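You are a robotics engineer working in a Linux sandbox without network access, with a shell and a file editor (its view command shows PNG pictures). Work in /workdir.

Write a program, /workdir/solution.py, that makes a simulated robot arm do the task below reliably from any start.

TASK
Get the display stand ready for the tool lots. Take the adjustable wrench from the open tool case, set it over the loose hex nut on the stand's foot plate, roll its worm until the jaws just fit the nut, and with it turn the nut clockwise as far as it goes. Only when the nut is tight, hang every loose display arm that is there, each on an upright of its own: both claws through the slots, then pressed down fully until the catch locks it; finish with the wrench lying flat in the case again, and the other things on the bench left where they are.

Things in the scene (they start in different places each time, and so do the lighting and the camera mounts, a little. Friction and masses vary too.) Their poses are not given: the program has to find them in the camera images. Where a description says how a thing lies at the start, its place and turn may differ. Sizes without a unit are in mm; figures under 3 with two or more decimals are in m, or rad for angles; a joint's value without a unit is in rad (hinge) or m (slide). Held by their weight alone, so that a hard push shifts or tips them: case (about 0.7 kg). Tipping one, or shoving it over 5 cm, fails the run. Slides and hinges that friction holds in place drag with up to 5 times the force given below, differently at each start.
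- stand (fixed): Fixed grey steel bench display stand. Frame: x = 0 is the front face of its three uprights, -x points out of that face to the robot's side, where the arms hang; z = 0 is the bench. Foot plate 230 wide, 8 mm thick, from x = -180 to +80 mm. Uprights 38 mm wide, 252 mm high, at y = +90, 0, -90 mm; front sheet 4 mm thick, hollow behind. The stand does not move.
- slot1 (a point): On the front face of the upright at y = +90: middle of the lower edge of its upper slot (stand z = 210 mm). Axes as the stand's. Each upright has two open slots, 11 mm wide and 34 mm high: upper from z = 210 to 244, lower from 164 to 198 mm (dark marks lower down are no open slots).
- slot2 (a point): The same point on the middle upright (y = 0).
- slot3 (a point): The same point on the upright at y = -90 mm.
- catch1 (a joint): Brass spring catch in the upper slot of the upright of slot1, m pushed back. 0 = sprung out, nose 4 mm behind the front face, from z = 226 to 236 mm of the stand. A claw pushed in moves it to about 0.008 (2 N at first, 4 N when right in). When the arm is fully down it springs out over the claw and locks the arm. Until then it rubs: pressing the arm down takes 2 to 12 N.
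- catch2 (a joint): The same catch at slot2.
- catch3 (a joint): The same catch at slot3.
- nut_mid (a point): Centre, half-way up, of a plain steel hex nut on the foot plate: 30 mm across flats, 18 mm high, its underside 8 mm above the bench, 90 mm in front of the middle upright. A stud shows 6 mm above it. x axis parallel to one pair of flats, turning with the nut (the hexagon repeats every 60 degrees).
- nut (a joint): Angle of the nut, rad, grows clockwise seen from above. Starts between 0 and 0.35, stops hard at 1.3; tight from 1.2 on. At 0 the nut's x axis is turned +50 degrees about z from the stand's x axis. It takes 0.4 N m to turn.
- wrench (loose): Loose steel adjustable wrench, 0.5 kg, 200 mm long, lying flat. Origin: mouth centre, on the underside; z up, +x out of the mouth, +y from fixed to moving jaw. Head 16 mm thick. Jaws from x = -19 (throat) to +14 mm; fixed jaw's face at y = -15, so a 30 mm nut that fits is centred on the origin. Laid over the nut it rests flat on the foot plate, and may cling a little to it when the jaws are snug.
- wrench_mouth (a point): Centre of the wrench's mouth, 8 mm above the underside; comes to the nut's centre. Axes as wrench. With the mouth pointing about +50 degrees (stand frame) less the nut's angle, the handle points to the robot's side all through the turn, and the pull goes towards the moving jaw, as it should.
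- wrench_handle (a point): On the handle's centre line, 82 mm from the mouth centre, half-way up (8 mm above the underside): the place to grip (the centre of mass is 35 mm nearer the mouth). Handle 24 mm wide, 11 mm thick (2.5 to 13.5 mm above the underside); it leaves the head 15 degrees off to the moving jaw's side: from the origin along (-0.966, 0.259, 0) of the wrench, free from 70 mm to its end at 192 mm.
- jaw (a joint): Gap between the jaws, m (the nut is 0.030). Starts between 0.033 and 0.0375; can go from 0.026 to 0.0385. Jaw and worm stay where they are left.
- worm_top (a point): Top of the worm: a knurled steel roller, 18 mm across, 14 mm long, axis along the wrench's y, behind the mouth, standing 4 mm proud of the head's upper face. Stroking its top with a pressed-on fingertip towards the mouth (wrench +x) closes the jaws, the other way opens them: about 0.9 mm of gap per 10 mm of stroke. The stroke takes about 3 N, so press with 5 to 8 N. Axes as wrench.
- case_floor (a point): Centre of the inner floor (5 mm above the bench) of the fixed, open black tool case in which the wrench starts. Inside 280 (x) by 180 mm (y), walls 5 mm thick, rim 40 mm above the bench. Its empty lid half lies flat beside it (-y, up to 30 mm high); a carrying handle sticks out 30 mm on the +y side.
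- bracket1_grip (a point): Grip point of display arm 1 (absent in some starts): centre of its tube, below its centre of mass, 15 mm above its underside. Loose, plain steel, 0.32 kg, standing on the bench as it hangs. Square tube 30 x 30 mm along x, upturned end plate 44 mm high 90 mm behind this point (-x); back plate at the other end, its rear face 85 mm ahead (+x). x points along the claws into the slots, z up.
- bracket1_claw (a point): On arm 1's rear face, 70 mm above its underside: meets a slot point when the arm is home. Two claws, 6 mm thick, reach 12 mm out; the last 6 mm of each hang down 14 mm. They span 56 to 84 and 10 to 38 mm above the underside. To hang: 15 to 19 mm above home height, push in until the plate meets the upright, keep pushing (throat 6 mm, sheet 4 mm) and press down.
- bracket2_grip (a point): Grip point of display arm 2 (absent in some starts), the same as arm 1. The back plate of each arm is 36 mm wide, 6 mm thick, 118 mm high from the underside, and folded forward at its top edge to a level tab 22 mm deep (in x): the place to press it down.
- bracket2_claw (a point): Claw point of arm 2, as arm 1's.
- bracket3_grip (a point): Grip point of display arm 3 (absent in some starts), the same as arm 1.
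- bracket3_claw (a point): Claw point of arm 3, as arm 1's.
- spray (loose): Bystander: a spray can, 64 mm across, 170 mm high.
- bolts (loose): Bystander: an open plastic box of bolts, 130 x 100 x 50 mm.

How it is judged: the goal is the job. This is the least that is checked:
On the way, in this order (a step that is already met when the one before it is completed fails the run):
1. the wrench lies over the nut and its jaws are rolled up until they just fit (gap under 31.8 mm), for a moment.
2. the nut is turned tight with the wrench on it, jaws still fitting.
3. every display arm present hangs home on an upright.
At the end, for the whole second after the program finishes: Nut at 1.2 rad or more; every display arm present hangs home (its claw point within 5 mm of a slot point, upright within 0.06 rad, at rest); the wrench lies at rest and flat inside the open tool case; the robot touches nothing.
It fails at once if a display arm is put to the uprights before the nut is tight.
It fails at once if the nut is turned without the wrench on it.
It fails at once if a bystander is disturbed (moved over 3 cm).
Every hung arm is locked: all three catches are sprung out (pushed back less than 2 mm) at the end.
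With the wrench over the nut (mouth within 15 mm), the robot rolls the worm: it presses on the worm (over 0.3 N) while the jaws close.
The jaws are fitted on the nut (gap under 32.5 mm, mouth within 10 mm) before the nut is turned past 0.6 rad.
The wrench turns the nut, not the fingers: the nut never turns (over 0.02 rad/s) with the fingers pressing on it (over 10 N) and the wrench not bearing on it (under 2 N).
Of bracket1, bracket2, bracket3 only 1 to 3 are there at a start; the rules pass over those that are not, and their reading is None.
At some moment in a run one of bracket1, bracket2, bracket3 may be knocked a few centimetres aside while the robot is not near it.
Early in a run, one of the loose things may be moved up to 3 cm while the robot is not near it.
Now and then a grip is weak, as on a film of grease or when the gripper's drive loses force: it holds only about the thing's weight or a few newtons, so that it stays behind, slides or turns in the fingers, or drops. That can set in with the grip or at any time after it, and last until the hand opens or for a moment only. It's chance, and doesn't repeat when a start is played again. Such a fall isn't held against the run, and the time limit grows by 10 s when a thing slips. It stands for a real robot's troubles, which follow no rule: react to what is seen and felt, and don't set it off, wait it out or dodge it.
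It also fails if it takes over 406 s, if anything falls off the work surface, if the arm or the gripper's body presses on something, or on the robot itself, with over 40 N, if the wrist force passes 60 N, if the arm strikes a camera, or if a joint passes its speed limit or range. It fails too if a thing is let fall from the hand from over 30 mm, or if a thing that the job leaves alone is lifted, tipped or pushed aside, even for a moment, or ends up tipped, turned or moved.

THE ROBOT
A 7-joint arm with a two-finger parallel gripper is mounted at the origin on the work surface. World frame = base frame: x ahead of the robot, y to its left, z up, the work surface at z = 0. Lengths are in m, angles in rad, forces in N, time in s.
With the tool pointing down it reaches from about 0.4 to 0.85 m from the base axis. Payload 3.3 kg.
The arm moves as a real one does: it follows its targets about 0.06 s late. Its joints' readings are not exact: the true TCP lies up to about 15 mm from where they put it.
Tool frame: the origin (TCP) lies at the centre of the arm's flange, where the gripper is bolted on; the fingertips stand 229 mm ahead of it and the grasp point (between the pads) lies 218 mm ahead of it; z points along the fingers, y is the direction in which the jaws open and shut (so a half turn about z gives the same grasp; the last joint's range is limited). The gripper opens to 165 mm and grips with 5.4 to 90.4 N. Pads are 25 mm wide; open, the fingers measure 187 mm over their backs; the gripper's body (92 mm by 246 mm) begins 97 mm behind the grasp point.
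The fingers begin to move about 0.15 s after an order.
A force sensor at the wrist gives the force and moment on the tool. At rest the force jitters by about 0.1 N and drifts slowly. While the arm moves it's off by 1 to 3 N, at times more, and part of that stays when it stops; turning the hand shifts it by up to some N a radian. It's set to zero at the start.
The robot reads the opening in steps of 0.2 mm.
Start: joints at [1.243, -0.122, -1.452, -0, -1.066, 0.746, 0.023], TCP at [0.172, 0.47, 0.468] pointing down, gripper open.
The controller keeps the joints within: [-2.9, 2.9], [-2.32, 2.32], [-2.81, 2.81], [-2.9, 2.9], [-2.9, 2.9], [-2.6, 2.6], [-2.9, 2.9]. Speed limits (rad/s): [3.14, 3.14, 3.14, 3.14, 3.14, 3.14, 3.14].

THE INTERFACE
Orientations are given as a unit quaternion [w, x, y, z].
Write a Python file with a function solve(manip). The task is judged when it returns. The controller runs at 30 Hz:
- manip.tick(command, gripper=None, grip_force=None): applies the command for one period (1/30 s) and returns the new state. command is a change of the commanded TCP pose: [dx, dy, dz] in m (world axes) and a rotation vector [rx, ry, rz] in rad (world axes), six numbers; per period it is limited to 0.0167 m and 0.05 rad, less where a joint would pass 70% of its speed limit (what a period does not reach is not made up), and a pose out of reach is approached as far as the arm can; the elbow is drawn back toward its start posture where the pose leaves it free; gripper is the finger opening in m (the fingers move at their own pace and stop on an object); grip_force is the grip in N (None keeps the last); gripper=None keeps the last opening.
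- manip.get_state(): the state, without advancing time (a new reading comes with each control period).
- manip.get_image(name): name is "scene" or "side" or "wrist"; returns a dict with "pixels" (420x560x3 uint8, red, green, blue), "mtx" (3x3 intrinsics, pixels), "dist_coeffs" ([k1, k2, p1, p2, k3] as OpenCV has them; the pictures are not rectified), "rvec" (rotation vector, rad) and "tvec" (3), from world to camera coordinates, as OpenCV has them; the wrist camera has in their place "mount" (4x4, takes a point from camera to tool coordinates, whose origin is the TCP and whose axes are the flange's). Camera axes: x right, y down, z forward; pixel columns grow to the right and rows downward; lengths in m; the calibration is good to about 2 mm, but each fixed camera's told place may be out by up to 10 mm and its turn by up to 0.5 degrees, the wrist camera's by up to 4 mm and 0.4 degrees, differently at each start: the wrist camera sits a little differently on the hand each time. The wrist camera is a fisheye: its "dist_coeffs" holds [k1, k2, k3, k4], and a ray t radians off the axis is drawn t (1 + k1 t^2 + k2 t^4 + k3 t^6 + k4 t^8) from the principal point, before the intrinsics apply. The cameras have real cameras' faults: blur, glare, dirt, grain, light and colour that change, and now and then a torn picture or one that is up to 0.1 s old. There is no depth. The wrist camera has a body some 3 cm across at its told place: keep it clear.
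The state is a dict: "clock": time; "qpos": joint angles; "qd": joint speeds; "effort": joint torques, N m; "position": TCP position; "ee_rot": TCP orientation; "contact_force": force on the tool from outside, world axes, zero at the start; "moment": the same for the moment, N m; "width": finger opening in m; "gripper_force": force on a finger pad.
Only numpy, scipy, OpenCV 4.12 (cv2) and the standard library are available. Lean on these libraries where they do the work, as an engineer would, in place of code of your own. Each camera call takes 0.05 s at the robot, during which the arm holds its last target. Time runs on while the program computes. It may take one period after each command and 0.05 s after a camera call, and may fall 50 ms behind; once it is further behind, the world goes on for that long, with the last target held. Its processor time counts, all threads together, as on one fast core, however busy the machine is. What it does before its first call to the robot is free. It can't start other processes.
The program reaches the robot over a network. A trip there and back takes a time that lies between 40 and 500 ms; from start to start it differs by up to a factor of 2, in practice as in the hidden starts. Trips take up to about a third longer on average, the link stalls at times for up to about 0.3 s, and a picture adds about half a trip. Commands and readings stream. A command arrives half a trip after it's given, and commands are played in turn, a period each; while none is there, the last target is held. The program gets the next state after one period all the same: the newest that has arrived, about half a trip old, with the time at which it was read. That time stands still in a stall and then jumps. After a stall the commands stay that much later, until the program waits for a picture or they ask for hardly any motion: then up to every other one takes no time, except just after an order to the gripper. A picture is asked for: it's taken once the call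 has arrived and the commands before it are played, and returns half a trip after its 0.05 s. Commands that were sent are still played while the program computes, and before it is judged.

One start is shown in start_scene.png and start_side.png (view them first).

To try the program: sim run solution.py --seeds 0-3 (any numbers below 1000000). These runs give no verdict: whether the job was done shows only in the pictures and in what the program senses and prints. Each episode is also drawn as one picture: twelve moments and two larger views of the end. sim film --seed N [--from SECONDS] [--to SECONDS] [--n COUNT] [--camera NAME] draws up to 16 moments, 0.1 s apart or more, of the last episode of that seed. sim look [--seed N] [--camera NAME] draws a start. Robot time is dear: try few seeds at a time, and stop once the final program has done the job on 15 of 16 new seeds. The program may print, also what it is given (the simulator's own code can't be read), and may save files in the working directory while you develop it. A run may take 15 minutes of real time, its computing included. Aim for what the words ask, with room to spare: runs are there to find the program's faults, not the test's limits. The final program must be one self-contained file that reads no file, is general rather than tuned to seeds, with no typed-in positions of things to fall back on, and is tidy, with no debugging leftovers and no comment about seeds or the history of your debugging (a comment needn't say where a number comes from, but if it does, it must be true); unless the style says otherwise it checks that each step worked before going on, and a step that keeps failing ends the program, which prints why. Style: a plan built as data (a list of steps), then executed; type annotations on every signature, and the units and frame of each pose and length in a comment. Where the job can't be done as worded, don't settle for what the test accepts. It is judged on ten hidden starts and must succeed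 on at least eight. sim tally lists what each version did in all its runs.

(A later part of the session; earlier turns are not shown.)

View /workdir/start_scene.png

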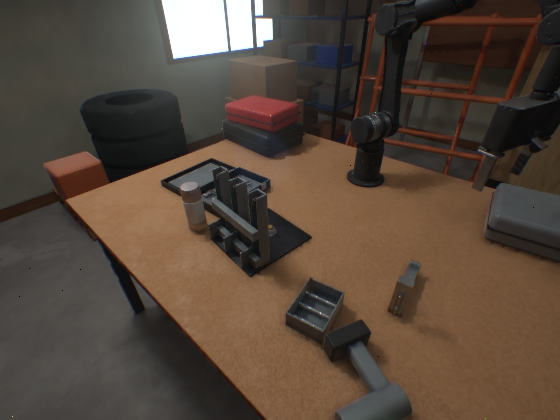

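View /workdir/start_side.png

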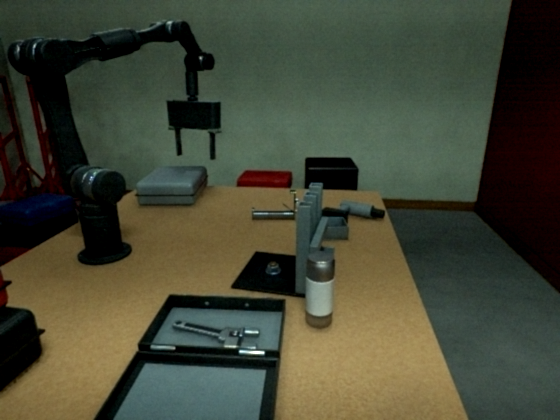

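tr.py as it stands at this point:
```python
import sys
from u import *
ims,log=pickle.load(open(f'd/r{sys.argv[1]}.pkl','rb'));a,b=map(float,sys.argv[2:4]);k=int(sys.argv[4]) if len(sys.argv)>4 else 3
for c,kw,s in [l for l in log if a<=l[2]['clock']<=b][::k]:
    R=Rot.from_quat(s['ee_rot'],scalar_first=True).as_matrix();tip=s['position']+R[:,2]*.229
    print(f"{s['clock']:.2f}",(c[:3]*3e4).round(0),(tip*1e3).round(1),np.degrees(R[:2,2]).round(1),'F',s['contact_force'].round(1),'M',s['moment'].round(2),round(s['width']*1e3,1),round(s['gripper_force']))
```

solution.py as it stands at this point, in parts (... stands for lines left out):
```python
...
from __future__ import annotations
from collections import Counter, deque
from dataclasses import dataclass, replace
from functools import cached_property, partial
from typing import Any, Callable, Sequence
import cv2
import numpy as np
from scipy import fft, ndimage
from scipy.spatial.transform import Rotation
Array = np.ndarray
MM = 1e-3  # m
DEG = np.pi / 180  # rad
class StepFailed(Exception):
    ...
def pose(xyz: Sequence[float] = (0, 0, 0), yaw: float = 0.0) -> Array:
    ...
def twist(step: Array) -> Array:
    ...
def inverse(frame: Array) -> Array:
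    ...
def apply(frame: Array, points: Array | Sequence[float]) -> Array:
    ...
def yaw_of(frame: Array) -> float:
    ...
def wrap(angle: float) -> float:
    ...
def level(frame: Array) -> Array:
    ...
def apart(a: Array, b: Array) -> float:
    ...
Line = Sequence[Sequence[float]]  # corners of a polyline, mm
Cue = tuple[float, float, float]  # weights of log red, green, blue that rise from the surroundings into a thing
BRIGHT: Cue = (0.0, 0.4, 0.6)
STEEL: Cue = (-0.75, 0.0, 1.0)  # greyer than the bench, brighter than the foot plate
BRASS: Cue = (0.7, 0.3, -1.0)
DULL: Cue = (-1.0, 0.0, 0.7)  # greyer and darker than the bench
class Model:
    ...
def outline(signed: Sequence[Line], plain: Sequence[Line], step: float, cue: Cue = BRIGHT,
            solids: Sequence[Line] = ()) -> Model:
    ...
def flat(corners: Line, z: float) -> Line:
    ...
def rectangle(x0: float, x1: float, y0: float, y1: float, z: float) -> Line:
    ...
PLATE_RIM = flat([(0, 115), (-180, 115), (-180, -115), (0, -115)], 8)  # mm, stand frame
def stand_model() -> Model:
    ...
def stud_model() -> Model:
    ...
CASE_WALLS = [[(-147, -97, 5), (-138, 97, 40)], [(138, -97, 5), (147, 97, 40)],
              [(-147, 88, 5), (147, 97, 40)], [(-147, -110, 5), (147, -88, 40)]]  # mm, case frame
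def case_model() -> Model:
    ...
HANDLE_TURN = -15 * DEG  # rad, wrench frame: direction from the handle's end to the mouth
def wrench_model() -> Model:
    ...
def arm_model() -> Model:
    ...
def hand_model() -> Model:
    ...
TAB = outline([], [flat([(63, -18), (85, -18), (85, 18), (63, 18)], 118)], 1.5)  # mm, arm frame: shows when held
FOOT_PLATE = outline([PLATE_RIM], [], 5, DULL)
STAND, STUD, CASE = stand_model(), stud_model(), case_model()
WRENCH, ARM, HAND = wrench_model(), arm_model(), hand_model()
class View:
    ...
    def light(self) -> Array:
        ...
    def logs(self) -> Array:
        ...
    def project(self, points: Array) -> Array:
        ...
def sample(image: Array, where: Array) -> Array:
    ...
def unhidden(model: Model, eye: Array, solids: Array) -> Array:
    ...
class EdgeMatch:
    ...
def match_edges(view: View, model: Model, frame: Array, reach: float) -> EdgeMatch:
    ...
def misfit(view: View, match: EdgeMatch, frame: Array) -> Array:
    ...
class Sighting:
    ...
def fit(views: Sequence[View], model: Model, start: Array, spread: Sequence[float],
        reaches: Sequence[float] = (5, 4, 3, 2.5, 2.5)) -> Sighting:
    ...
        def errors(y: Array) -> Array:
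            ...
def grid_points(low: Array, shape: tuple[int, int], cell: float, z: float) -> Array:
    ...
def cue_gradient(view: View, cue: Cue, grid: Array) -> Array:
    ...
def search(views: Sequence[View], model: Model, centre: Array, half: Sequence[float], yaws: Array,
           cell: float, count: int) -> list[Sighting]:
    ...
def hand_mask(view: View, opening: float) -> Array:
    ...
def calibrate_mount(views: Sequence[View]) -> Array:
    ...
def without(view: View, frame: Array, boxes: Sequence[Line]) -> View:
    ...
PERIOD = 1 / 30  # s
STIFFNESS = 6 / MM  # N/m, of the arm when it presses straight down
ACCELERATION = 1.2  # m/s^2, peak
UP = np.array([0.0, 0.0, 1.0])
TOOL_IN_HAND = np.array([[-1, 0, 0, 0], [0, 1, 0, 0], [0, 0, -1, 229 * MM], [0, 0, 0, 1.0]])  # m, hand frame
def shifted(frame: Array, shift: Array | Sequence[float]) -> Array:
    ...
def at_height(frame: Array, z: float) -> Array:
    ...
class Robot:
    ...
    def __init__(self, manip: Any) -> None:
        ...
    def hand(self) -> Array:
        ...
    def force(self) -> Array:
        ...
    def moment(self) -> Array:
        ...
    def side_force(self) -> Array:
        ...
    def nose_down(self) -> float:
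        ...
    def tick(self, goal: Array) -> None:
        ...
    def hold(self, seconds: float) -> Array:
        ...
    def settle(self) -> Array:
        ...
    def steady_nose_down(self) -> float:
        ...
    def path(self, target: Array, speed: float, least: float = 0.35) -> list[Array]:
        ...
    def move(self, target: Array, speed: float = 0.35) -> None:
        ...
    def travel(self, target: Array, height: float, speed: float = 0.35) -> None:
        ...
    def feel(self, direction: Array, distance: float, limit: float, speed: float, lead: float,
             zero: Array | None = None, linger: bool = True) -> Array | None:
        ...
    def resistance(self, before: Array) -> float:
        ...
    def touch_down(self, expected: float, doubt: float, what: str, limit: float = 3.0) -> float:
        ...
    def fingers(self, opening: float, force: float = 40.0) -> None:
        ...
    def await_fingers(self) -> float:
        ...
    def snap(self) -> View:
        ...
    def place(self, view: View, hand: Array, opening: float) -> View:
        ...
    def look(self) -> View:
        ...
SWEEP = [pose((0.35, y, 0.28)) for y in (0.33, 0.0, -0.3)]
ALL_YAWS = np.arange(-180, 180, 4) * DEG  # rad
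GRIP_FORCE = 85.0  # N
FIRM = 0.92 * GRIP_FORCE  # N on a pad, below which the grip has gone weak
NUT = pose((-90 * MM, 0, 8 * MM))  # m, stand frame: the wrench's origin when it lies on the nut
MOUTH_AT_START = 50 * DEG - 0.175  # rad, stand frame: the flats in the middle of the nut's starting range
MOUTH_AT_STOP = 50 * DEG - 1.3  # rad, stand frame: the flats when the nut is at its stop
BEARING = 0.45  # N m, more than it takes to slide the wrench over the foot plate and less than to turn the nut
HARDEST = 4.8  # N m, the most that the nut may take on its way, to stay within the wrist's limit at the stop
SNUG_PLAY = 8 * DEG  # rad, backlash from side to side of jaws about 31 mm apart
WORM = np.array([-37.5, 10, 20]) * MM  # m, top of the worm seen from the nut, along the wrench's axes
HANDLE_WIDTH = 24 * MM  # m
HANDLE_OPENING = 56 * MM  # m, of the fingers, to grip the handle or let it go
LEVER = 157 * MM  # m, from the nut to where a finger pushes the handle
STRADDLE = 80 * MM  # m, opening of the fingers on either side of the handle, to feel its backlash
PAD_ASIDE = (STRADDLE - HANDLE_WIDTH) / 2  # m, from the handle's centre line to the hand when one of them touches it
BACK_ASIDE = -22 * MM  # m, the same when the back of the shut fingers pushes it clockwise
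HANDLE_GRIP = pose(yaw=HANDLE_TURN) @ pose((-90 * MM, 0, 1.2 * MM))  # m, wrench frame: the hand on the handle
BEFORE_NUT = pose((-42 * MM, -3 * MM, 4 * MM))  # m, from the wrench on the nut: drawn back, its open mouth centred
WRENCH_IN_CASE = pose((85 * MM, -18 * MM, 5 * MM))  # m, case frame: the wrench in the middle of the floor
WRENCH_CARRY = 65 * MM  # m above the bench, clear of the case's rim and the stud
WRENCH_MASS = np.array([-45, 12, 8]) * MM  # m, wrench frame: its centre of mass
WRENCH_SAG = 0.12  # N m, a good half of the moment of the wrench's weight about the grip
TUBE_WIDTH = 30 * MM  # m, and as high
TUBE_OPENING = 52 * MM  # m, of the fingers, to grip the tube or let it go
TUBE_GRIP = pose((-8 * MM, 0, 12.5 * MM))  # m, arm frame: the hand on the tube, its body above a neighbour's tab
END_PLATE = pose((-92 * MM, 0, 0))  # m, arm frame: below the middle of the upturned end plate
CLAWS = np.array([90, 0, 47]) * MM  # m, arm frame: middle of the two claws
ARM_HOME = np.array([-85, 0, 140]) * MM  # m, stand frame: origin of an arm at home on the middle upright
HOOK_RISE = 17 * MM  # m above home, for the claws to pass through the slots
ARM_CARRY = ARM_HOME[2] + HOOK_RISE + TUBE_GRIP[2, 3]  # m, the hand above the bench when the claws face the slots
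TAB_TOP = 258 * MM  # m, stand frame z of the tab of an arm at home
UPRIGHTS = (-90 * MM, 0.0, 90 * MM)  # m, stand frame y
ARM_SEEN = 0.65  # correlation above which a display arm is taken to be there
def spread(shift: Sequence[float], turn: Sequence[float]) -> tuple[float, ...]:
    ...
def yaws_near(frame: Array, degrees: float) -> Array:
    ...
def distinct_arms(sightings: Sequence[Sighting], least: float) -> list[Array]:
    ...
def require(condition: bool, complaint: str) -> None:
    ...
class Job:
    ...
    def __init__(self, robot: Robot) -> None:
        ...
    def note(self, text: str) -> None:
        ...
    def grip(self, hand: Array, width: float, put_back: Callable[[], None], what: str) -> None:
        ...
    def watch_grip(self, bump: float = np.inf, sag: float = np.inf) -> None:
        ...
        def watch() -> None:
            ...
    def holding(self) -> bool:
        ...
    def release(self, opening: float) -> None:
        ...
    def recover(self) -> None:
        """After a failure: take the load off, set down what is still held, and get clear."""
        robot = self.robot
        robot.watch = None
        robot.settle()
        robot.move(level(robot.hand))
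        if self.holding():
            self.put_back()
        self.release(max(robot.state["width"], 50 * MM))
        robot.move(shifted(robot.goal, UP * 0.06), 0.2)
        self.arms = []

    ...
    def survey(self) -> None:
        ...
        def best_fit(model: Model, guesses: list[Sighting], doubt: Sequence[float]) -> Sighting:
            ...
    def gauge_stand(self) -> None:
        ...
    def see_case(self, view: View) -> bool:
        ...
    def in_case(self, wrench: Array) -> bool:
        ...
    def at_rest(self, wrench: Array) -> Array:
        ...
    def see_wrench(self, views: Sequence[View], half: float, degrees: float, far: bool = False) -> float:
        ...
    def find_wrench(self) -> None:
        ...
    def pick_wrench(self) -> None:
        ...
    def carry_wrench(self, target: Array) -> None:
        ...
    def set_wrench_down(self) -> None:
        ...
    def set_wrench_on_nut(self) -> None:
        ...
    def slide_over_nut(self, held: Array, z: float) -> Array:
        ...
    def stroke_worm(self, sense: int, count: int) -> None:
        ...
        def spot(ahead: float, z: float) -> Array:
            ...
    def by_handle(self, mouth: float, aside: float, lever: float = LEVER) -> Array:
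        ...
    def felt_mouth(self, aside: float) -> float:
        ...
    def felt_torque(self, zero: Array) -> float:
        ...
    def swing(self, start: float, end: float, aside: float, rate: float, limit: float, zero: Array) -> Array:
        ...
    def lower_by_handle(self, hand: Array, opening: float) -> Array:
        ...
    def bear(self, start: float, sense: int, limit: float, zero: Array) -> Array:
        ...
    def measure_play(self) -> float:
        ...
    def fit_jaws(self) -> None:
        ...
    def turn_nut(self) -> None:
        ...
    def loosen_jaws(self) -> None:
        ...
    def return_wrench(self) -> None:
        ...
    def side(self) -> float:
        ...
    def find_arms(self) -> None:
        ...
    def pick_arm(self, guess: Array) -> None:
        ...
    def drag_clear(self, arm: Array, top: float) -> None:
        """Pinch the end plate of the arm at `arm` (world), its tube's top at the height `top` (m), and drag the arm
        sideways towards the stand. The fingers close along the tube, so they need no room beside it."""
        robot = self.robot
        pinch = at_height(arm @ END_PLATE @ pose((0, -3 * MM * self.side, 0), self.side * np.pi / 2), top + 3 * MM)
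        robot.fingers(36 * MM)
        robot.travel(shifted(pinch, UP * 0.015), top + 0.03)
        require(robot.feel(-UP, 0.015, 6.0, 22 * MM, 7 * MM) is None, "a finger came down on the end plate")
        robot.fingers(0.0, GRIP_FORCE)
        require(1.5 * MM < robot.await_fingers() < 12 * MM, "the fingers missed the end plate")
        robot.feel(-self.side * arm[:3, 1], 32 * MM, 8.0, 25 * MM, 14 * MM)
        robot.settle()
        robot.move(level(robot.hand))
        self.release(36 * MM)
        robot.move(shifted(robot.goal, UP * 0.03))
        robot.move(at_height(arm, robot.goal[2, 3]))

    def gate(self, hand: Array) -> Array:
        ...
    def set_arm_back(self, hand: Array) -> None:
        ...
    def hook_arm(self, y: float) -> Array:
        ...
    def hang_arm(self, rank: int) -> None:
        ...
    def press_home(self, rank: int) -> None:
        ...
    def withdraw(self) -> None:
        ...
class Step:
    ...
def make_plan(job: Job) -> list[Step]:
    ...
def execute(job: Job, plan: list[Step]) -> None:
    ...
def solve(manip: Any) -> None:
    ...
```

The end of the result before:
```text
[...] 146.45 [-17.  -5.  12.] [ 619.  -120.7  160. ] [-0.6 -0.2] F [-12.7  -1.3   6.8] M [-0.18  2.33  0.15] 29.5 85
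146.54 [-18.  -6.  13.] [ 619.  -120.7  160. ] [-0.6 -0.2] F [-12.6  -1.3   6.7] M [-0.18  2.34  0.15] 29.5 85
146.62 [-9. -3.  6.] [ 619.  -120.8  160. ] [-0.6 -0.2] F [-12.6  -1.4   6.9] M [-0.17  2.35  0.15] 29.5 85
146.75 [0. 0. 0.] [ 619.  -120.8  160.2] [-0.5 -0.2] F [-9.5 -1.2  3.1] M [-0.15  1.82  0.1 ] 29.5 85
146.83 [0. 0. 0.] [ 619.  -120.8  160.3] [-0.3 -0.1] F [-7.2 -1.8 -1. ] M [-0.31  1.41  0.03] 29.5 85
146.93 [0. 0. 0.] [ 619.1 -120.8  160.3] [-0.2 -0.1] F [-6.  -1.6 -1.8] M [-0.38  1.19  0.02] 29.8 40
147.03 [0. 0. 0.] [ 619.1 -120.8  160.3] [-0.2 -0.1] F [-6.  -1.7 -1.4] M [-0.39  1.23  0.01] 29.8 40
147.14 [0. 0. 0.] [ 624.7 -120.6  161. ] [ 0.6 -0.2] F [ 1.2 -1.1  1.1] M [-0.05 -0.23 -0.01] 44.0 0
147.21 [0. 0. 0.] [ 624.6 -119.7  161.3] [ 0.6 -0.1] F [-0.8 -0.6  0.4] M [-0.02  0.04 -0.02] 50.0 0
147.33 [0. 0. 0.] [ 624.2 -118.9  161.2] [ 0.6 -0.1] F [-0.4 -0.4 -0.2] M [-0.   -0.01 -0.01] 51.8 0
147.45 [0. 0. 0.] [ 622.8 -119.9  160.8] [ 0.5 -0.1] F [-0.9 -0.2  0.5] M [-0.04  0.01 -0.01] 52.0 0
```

```bash
cd /workdir && cp solution.py cand4.py && cat ed.py && python3 - <<'E'
s=open('solution.py').read()
s=s.replace("""        robot.move(level(robot.hand))
        self.release(TUBE_OPENING)
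""","""        robot.move(level(robot.hand))
        robot.snap()
        self.release(TUBE_OPENING)
""")
s+=open('rec.txt').read().replace("run_%d.pkl' % (_tm.time() * 1e3)","r404.pkl'")
open('dev404.py','w').write(s)
E
sim run dev404.py --seeds 404 > d/out404.txt; rm dev404.py; cut -c1-200 d/out404.txt | tail -45
```

```text
class F:
    def __init__(s,n): s.n='/workdir/src/'+n+'.py';s.s=open(s.n).read()
    def sub(s,a,b):
        assert a in s.s,a
        s.s=s.s.replace(a,b);return s
    def cut(s,a,b,new):
        i=s.s.index(a);j=s.s.index(b,i);s.s=s.s[:i]+new+s.s[j:];return s
    def save(s): open(s.n,'w').write(s.s)
             fit WRENCH 0.43 moved [-0.3, -0.6, -0.0, 0.0, -0.0, 0.1]
             search WRENCH [(0.35, 572, -381, -5)]
             fit WRENCH 0.38 moved [1.1, -1.2, -0.0, 0.0, 0.0, 0.3]
     112.5 s  the wrench is seen lying in the case
     112.5 s  hang display arm 1
             search ARM [(0.8, 460, 230, 11), (0.73, 468, 422, 5), (0.72, 520, 302, 7), (0.49, 568, 306, 5), (0.45, 516, 426, 3), (0.42, 600, 310, 3)]
     119.0 s  3 loose display arm(s)
             search ARM [(0.66, 460, 233, 9), (0.38, 421, 224, 15)]
             fit ARM 0.49 moved [-2.9, -0.5, -0.0, -0.0, -0.0, 0.2]
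             fit TAB 0.7 moved [-0.6, 0.7, -0.1, -0.1, 0.0, 0.3]
             fit TAB 0.78 moved [-0.9, 0.7, -0.0, -0.1, 0.0, 0.2]
             fit TAB 0.5 moved [1.9, 0.7, -0.0, -0.1, 0.0, 0.2]
             fit STAND 0.31 moved [-3.0, 2.8, -0.4, -0.2, 0.1, -0.1]
             catch 136.2 2.32 way 20.2
     140.4 s  press display arm 1 home
     146.2 s  tab pressed to +0.2 mm of its home height
     146.2 s  hang display arm 2
             search ARM [(0.59, 514, 302, 7), (0.54, 535, 305, 5)]
             fit ARM 0.52 moved [0.9, 0.7, 0.0, -0.0, 0.0, 1.1]
             fit TAB 0.62 moved [1.0, -0.3, 0.1, 0.0, -0.0, -0.1]
             fit TAB 0.87 moved [0.6, -0.3, 0.1, 0.0, -0.0, -0.1]
             fit TAB 0.6 moved [0.6, -0.3, 0.1, 0.0, -0.0, -0.0]
             fit STAND 0.3 moved [-1.9, 4.0, 0.2, -0.0, 0.1, -0.8]
             catch 163.9 2.18 way 15.0
     168.1 s  press display arm 2 home
     173.9 s  tab pressed to +0.1 mm of its home height
     173.9 s  hang display arm 3
             search ARM [(0.72, 465, 425, 3), (0.49, 513, 428, 3)]
             fit ARM 0.49 moved [-0.4, -0.5, 0.0, 0.0, -0.0, 0.0]
             fit TAB 0.73 moved [-1.2, 0.3, -0.1, -0.1, 0.0, 0.2]
             fit TAB 0.8 moved [-1.6, 0.4, -0.1, -0.1, 0.0, 0.2]
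             fit TAB 0.55 moved [-0.7, 0.5, -0.1, -0.1, 0.0, 0.1]
             fit STAND 0.3 moved [-1.5, 0.2, -0.6, 0.1, 0.1, 0.4]
             catch 192.3 2.85 way 15.8
     196.2 s  press display arm 3 home
     201.0 s  failed: did not feel the tab
     203.2 s  hang display arm 3
             search ARM [(0.4, 652, 30, -11), (0.4, 592, 34, 7), (0.37, 576, -106, -5), (0.34, 556, -34, 43), (0.34, 524, -38, -65), (0.32, 560, 2, -25)]
     208.3 s  0 loose display arm(s)
     208.3 s  press display arm 3 home
     208.3 s  withdraw with every display arm hung
     209.3 s  failed: a display arm that was seen before neither stands nor hangs
     211.2 s  giving up: could not withdraw with every display arm hung (try 1 of 1) because a display arm that was seen before neither stands nor hangs
seed 404 drawn, picture: /workdir/pics/film_73_404.png
1 run
```

```bash
cd /workdir && python3 tr.py 404 191.4 196.2 2; echo; python3 tr.py 404 163.5 166.5 4; echo;  python3 tr.py 404 135.8 139 4
```

```text
191.40 [14. -0.  0.] [547.9  18.6 176.4] [-0.2  0. ] F [-0.9  0.2 -2.8] M [-0.03  0.2   0.  ] 29.7 84
191.47 [14. -0.  0.] [548.6  18.5 176.3] [-0.3  0. ] F [-0.   0.2 -3.8] M [0.04 0.13 0.08] 29.7 84
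191.53 [14. -0.  0.] [550.5  18.9 176.3] [-0.1  0. ] F [ 0.3 -1.  -3.8] M [-0.05  0.05 -0.  ] 29.7 84
191.61 [14. -0.  0.] [552.3  19.2 176.4] [-0.  0.] F [ 0.5 -0.2 -4.3] M [-0.03  0.12 -0.01] 29.7 84
191.67 [14. -0.  0.] [552.   19.3 176.2] [-0.2  0. ] F [-1.5 -0.7 -4.1] M [-0.08  0.35 -0.04] 29.7 84
191.72 [14. -0.  0.] [552.5  19.2 176.1] [-0.2  0. ] F [-2.5 -0.6 -3.7] M [-0.03  0.44  0.01] 29.7 84
191.81 [14. -0.  0.] [553.8  19.  176.1] [-0.2  0. ] F [-2.1 -0.2 -4.2] M [-0.02  0.49 -0.  ] 29.7 84
191.87 [14. -0.  0.] [554.7  18.9 176. ] [-0.2  0. ] F [-2.5 -0.1 -4.1] M [-0.02  0.56  0.01] 29.7 84
191.94 [14. -0.  0.] [555.8  18.9 176. ] [-0.2  0. ] F [-2.7  0.9 -4.2] M [0.05 0.64 0.04] 29.7 84
192.00 [14. -0.  0.] [556.7  18.8 176. ] [-0.2  0. ] F [-3.   1.7 -4.5] M [0.18 0.7  0.13] 29.7 84
192.07 [14. -0.  0.] [557.8  18.7 176. ] [-0.2  0. ] F [-3.2  1.7 -4.3] M [0.3  0.78 0.19] 29.7 84
192.14 [14. -0.  0.] [558.7  18.7 175.9] [-0.2  0. ] F [-3.2  2.3 -5. ] M [0.37 0.84 0.23] 29.7 84
192.20 [14. -0.  0.] [559.6  18.7 176. ] [-0.2  0. ] F [-3.6  2.7 -4.7] M [0.41 0.93 0.24] 29.7 84
192.28 [14. -0.  0.] [560.   18.6 175.9] [-0.3  0. ] F [-5.8  2.7 -3.9] M [0.55 1.29 0.31] 29.7 84
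192.33 [-0.  0.  0.] [560.   18.6 175.9] [-0.4  0. ] F [-7.   3.2 -3.1] M [0.66 1.56 0.34] 29.7 84
192.40 [-1.  0.  0.] [560.   18.6 175.9] [-0.5  0. ] F [-8.4  3.1 -2.3] M [0.72 1.84 0.32] 29.7 84
192.47 [-1.  0.  0.] [559.9  18.6 175.9] [-0.6  0. ] F [-9.9  3.2 -1.5] M [0.75 2.12 0.32] 29.7 84
192.53 [-1.  0.  0.] [559.9  18.6 175.8] [-0.7  0. ] F [-10.6   3.2  -1.2] M [0.8  2.31 0.33] 29.7 84
192.61 [-1.  0.  0.] [559.9  18.6 175.9] [-0.7  0. ] F [-10.5   3.   -1. ] M [0.77 2.29 0.34] 29.7 84
192.68 [-0.  0.  0.] [559.9  18.6 175.9] [-0.7  0. ] F [-10.6   3.1  -1.2] M [0.78 2.29 0.33] 29.7 84
192.74 [  0.   0. -16.] [559.9  18.6 175.9] [-0.7  0. ] F [-10.5   3.   -1.1] M [0.79 2.28 0.34] 29.7 84
192.81 [  0.   0. -16.] [560.   18.6 175.9] [-0.7  0. ] F [-10.5   3.1  -1.2] M [0.78 2.26 0.33] 29.7 84
192.88 [  0.   0. -16.] [559.9  18.6 175.9] [-0.7  0. ] F [-10.5   3.   -1.1] M [0.8  2.27 0.32] 29.7 84
192.94 [  0.   0. -16.] [560.   18.6 175.9] [-0.7  0. ] F [-10.5   3.1  -1.1] M [0.79 2.27 0.32] 29.7 84
193.00 [  0.   0. -16.] [560.   18.6 175.9] [-0.7  0. ] F [-10.6   3.1  -0.9] M [0.8  2.29 0.34] 29.7 84
193.05 [  0.   0. -16.] [559.9  18.6 175.6] [-0.7  0. ] F [-11.5   2.8  -0. ] M [0.75 2.33 0.33] 29.7 84
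193.12 [  0.   0. -16.] [559.8  18.6 175. ] [-0.7  0. ] F [-12.3   2.6   1.8] M [0.7  2.39 0.29] 29.7 84
193.19 [  0.   0. -16.] [559.7  18.5 174.3] [-0.7  0. ] F [-12.6   2.5   3.7] M [0.7  2.46 0.29] 29.7 84
193.28 [  0.   0. -16.] [559.9  19.4 173.6] [-0.7  0.1] F [-13.6   6.9   8.9] M [1.09 2.63 0.78] 29.5 85
193.34 [  0.   0. -16.] [559.9  19.4 173. ] [-0.7  0.1] F [-13.8   5.9   9. ] M [1.16 2.64 0.76] 29.5 85
193.40 [  0.   0. -16.] [559.9  19.5 172.2] [-0.7  0.1] F [-13.9   6.2   8.6] M [1.13 2.67 0.7 ] 29.5 85
193.46 [  0.   0. -16.] [559.8  19.5 171.4] [-0.7  0.1] F [-13.9   6.3   8.3] M [1.16 2.66 0.67] 29.5 85
193.54 [  0.   0. -16.] [559.8  19.4 170.2] [-0.7  0.1] F [-14.7   5.6   8.4] M [1.14 2.69 0.77] 29.5 85
193.61 [  0.   0. -16.] [559.7  19.4 169.2] [-0.7  0.1] F [-14.2   5.8   8.7] M [1.18 2.7  0.69] 29.5 85
193.66 [  0.   0. -16.] [559.7  19.4 168.5] [-0.7  0.1] F [-14.4   5.4   8.6] M [1.08 2.71 0.69] 29.5 85
193.74 [  0.   0. -16.] [559.7  19.4 167.4] [-0.7  0.1] F [-15.    5.7   9.6] M [1.13 2.74 0.7 ] 29.5 85
193.80 [  0.   0. -16.] [559.7  19.4 166.6] [-0.6  0.1] F [-15.1   5.5   9.9] M [1.17 2.76 0.72] 29.5 85
193.88 [ 0.  0. -3.] [559.7  19.4 165.6] [-0.6  0.1] F [-14.7   5.4   9.6] M [1.18 2.8  0.71] 29.5 85
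193.93 [  0.   0. -16.] [559.7  19.4 164.9] [-0.6  0.1] F [-15.    5.6  10. ] M [1.16 2.79 0.7 ] 29.5 85
194.00 [0. 0. 0.] [559.6  19.4 163.9] [-0.6  0.1] F [-14.9   5.5  10.2] M [1.21 2.83 0.71] 29.5 85
194.07 [0. 0. 0.] [559.7  19.4 162.9] [-0.6  0.1] F [-14.7   5.8  10.9] M [1.2  2.82 0.72] 29.5 85
194.13 [0. 0. 0.] [559.7  19.4 162.7] [-0.6  0.1] F [-16.9   5.9  16.2] M [1.18 2.86 0.74] 29.5 85
194.21 [0. 0. 0.] [559.7  19.4 162.6] [-0.6  0.1] F [-17.2   5.8  16.6] M [1.21 2.92 0.74] 29.5 85
194.28 [0. 0. 0.] [559.7  19.4 162.6] [-0.6  0.1] F [-17.2   5.6  16.7] M [1.2  2.91 0.75] 29.5 85
194.33 [0. 0. 0.] [559.7  19.4 162.6] [-0.6  0.1] F [-17.2   5.8  16.5] M [1.21 2.92 0.75] 29.5 85
194.39 [0. 0. 0.] [559.7  19.4 162.6] [-0.6  0.1] F [-17.2   5.8  16.6] M [1.21 2.93 0.74] 29.5 85
194.47 [0. 0. 0.] [559.7  19.4 162.7] [-0.6  0.1] F [-17.2   5.8  16.6] M [1.2  2.93 0.75] 29.5 85
194.53 [0. 0. 0.] [559.7  19.4 162.7] [-0.6  0.1] F [-17.2   5.7  16.6] M [1.21 2.93 0.76] 29.5 85
194.60 [-10.   4.  12.] [559.7  19.4 162.7] [-0.6  0.1] F [-17.1   5.8  16.6] M [1.2  2.92 0.75] 29.5 85
194.66 [-19.   7.  22.] [559.7  19.4 162.7] [-0.6  0.1] F [-17.3   5.7  16.6] M [1.21 2.92 0.75] 29.5 85
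194.71 [-22.   8.  26.] [559.7  19.4 162.6] [-0.6  0.1] F [-17.1   5.8  16.6] M [1.2  2.93 0.75] 29.5 85
194.79 [-19.   7.  22.] [559.7  19.4 162.7] [-0.6  0.1] F [-16.6   5.8  14.9] M [1.19 2.88 0.75] 29.5 85
194.88 [-10.   4.  12.] [559.7  19.5 162.9] [-0.5  0.1] F [-13.    4.3   6.8] M [0.84 2.38 0.57] 29.5 85
194.94 [0. 0. 0.] [559.6  19.6 163.2] [-0.4  0.1] F [-10.    2.6   1.7] M [0.43 1.96 0.34] 29.5 85
195.00 [0. 0. 0.] [559.6  19.7 163.5] [-0.3  0.1] F [-7.5  2.5 -1.7] M [0.33 1.66 0.26] 29.5 85
195.07 [0. 0. 0.] [559.5  19.7 163.7] [-0.2  0.1] F [-6.1  2.2 -3.7] M [0.29 1.43 0.22] 29.5 85
195.12 [0. 0. 0.] [559.5  19.7 163.7] [-0.2  0.1] F [-6.2  2.2 -3. ] M [0.29 1.4  0.25] 29.5 85
195.49 [0. 0. 0.] [559.5  19.7 163.7] [-0.2  0.1] F [-6.3  2.2 -3. ] M [0.31 1.41 0.24] 29.5 85
195.56 [0. 0. 0.] [559.5  19.7 163.7] [-0.2  0.1] F [-6.3  2.2 -2.9] M [0.3  1.42 0.25] 29.5 85
195.62 [0. 0. 0.] [559.5  19.7 163.7] [-0.2  0.1] F [-6.3  2.3 -3. ] M [0.31 1.41 0.26] 29.5 85
195.69 [0. 0. 0.] [559.5  19.8 163.7] [-0.2  0.1] F [-5.9  2.8 -2.9] M [0.65 1.46 0.34] 29.8 40
195.76 [0. 0. 0.] [559.5  19.8 163.7] [-0.2  0.1] F [-5.9  3.  -2.9] M [0.65 1.46 0.34] 29.8 40
195.80 [0. 0. 0.] [560.   19.6 163.8] [-0.2  0.1] F [-4.2  1.8 -3.4] M [0.06 0.51 0.  ] 30.8 0
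195.88 [0. 0. 0.] [562.6  18.3 164.6] [ 0.2 -0. ] F [-2.8 -0.   1.7] M [-0.02  0.29  0.  ] 45.3 0
195.96 [0. 0. 0.] [562.8  18.1 164.8] [ 0.3 -0. ] F [-2.2  0.   0.8] M [0.   0.25 0.01] 50.7 0
196.03 [0. 0. 0.] [562.5  18.3 164.7] [ 0.3 -0. ] F [-2.7 -0.1  1.6] M [-0.04  0.3  -0.01] 51.7 0
196.09 [0. 0. 0.] [562.2  18.5 164.6] [ 0.3 -0. ] F [-2.7 -0.6  2.7] M [-0.08  0.29 -0.02] 52.0 0
196.16 [0. 0. 0.] [561.8  18.5 164.4] [ 0.2 -0. ] F [-2.8 -0.6  3.6] M [-0.05  0.27 -0.  ] 52.0 0

163.50 [14. -0.  0.] [553.1 -66.6 176.1] [-0.2  0. ] F [-2.8  0.1 -2.3] M [0.06 0.42 0.07] 29.5 85
163.65 [14. -0.  0.] [555.6 -66.4 176.1] [-0.2  0. ] F [-2.6  0.2 -2.9] M [0.03 0.57 0.02] 29.5 85
163.77 [14. -0.  0.] [557.4 -66.4 176. ] [-0.2  0. ] F [-3.7  0.6 -3.1] M [0.01 0.71 0.03] 29.5 85
163.92 [ 0. -0.  0.] [558.5 -66.4 176. ] [-0.3  0. ] F [-7.4  0.8 -1.7] M [0.1  1.29 0.11] 29.5 85
164.03 [ 2. -0.  0.] [558.5 -66.4 176.1] [-0.5  0.1] F [-9.7  1.  -0.3] M [0.12 1.77 0.19] 29.5 85
164.18 [ 1. -0.  0.] [558.5 -66.4 176.1] [-0.6  0.1] F [-10.9   0.8   0.4] M [0.12 1.98 0.19] 29.5 85
164.31 [  0.   0. -16.] [558.5 -66.4 176.1] [-0.7  0.1] F [-11.3   1.    0.5] M [0.13 2.06 0.22] 29.5 85
164.45 [  0.   0. -16.] [558.5 -66.4 176.1] [-0.7  0.1] F [-11.4   1.    0.9] M [0.13 2.08 0.23] 29.5 85
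164.57 [  0.   0. -16.] [558.5 -66.4 176. ] [-0.7  0.1] F [-11.5   0.8   1.4] M [0.14 2.08 0.21] 29.5 85
164.72 [  0.   0. -16.] [558.5 -66.5 175.4] [-0.7  0.1] F [-13.3   1.1   4.4] M [0.22 2.26 0.24] 29.5 85
164.85 [  0.   0. -16.] [558.5 -66.8 173.6] [-0.6  0.1] F [-12.4   0.8   4.4] M [0.28 2.25 0.24] 29.5 85
164.98 [  0.   0. -16.] [558.5 -67.2 171.5] [-0.6  0.1] F [-12.9   0.4   5. ] M [0.28 2.22 0.25] 29.5 85
165.08 [  0.   0. -16.] [558.6 -67.5 169.9] [-0.6  0.1] F [-12.4   0.3   4.1] M [0.19 2.24 0.22] 29.5 85
165.24 [  0.   0. -16.] [558.6 -67.8 167.5] [-0.6  0. ] F [-13.2   0.    5.1] M [0.08 2.23 0.18] 29.5 85
165.38 [  0.   0. -16.] [558.6 -67.9 165.4] [-0.6  0. ] F [-12.3  -0.4   4.4] M [0.01 2.23 0.13] 29.5 85
165.51 [ 0.  0. -8.] [558.6 -68.  163.2] [-0.6  0. ] F [-13.2  -0.2   4.1] M [-0.01  2.25  0.14] 29.5 85
165.63 [0. 0. 0.] [558.7 -68.1 161.2] [-0.6 -0. ] F [-12.3  -0.3   4. ] M [-0.04  2.29  0.16] 29.5 85
165.77 [0. 0. 0.] [558.7 -68.1 159.8] [-0.6 -0. ] F [-12.3  -0.5   5.9] M [-0.05  2.35  0.17] 29.5 85
165.89 [0. 0. 0.] [558.7 -68.1 159.8] [-0.6 -0. ] F [-12.4  -0.4   6. ] M [-0.04  2.32  0.19] 29.5 85
166.04 [0. 0. 0.] [558.7 -68.1 159.8] [-0.6 -0. ] F [-12.2  -0.4   5.9] M [-0.05  2.32  0.18] 29.5 85
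166.18 [0. 0. 0.] [558.7 -68.1 159.8] [-0.6 -0. ] F [-12.1  -0.4   5.8] M [-0.02  2.33  0.17] 29.5 85
166.31 [0. 0. 0.] [558.7 -68.1 159.8] [-0.6 -0. ] F [-12.2  -0.3   5.9] M [-0.04  2.32  0.19] 29.5 85
166.43 [-14.  -4.  10.] [558.7 -68.1 159.8] [-0.6 -0. ] F [-12.1  -0.5   5.9] M [-0.03  2.32  0.18] 29.5 85

135.82 [14. -0.  0.] [ 555.7 -159.1  176.1] [-0.2  0. ] F [-2.5  0.  -3.5] M [0.01 0.48 0.04] 29.7 84
135.94 [14. -0.  0.] [ 557.8 -159.   176. ] [-0.2  0. ] F [-3.8  0.2 -3.2] M [-0.01  0.61  0.02] 29.7 84
136.09 [14. -0.  0.] [ 560.1 -159.   175.9] [-0.2  0. ] F [-4.1  0.4 -3.5] M [0.02 0.76 0.05] 29.7 84
136.22 [14. -0.  0.] [ 560.8 -158.9  175.9] [-0.3  0. ] F [-7.1  0.6 -2.1] M [-0.05  1.43  0.08] 29.7 84
136.36 [-2.  0.  0.] [ 560.9 -158.9  175.9] [-0.5  0.1] F [-10.    0.6  -0.4] M [0.   2.   0.13] 29.7 84
136.49 [-2.  0.  0.] [ 560.9 -159.   175.9] [-0.7  0.1] F [-10.9   1.    0.4] M [0.11 2.26 0.19] 29.7 84
136.62 [  0.   0. -16.] [ 560.9 -158.9  175.9] [-0.7  0.1] F [-11.    0.8   0.5] M [0.11 2.24 0.19] 29.7 84
136.75 [  0.   0. -16.] [ 560.9 -158.9  175.9] [-0.7  0.1] F [-11.    0.8   0.4] M [0.11 2.23 0.19] 29.7 84
136.89 [  0.   0. -16.] [ 560.9 -159.   175.9] [-0.7  0.1] F [-11.    0.8   0.4] M [0.11 2.24 0.17] 29.7 84
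137.01 [  0.   0. -16.] [ 560.8 -159.   175.3] [-0.7  0.1] F [-11.5   0.3   3.1] M [0.21 2.26 0.2 ] 29.7 84
137.16 [  0.   0. -16.] [ 560.7 -159.3  173.7] [-0.7  0. ] F [-12.5   0.6   4.7] M [0.19 2.25 0.22] 29.7 84
137.29 [  0.   0. -16.] [ 560.8 -159.6  171.8] [-0.7 -0. ] F [-12.3   1.2   4.1] M [0.18 2.25 0.23] 29.7 84
137.42 [  0.   0. -16.] [ 560.8 -160.   170.1] [-0.6 -0.1] F [-11.8   1.5   4.7] M [0.19 2.23 0.22] 29.7 84
137.54 [  0.   0. -16.] [ 560.9 -160.2  168.3] [-0.6 -0.1] F [-11.9   0.6   2.6] M [0.36 2.08 0.46] 29.7 85
137.69 [  0.   0. -16.] [ 561.  -160.3  166. ] [-0.6 -0.1] F [-11.9   0.7   5. ] M [0.12 2.19 0.21] 29.5 85
137.82 [  0.   0. -16.] [ 561.  -160.5  164. ] [-0.6 -0.1] F [-12.4  -0.1   4.4] M [0.02 2.18 0.15] 29.5 85
137.95 [0. 0. 0.] [ 561.  -160.6  161.9] [-0.6 -0.1] F [-12.   -0.2   4.6] M [-0.02  2.2   0.14] 29.5 85
138.08 [0. 0. 0.] [ 561.1 -160.7  160. ] [-0.6 -0.1] F [-10.9  -0.5   3.7] M [-0.09  2.25  0.16] 29.5 85
138.22 [0. 0. 0.] [ 561.2 -160.7  159.8] [-0.6 -0.1] F [-11.   -0.4   4.1] M [-0.07  2.27  0.16] 29.5 85
138.36 [0. 0. 0.] [ 561.2 -160.7  159.8] [-0.6 -0.1] F [-11.   -0.4   4.1] M [-0.07  2.27  0.13] 29.5 85
138.49 [0. 0. 0.] [ 561.1 -160.7  159.9] [-0.6 -0.1] F [-10.9  -0.5   4.2] M [-0.08  2.28  0.15] 29.5 85
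138.60 [0. 0. 0.] [ 561.1 -160.7  159.8] [-0.6 -0.1] F [-10.9  -0.3   4.2] M [-0.07  2.27  0.16] 29.5 85
138.74 [-13.  -4.  10.] [ 561.2 -160.7  159.9] [-0.6 -0.1] F [-10.9  -0.2   4.2] M [-0.07  2.26  0.17] 29.5 85
138.88 [-18.  -6.  14.] [ 561.1 -160.7  159.9] [-0.6 -0.1] F [-11.1  -0.4   4.2] M [-0.06  2.31  0.14] 29.5 85
```

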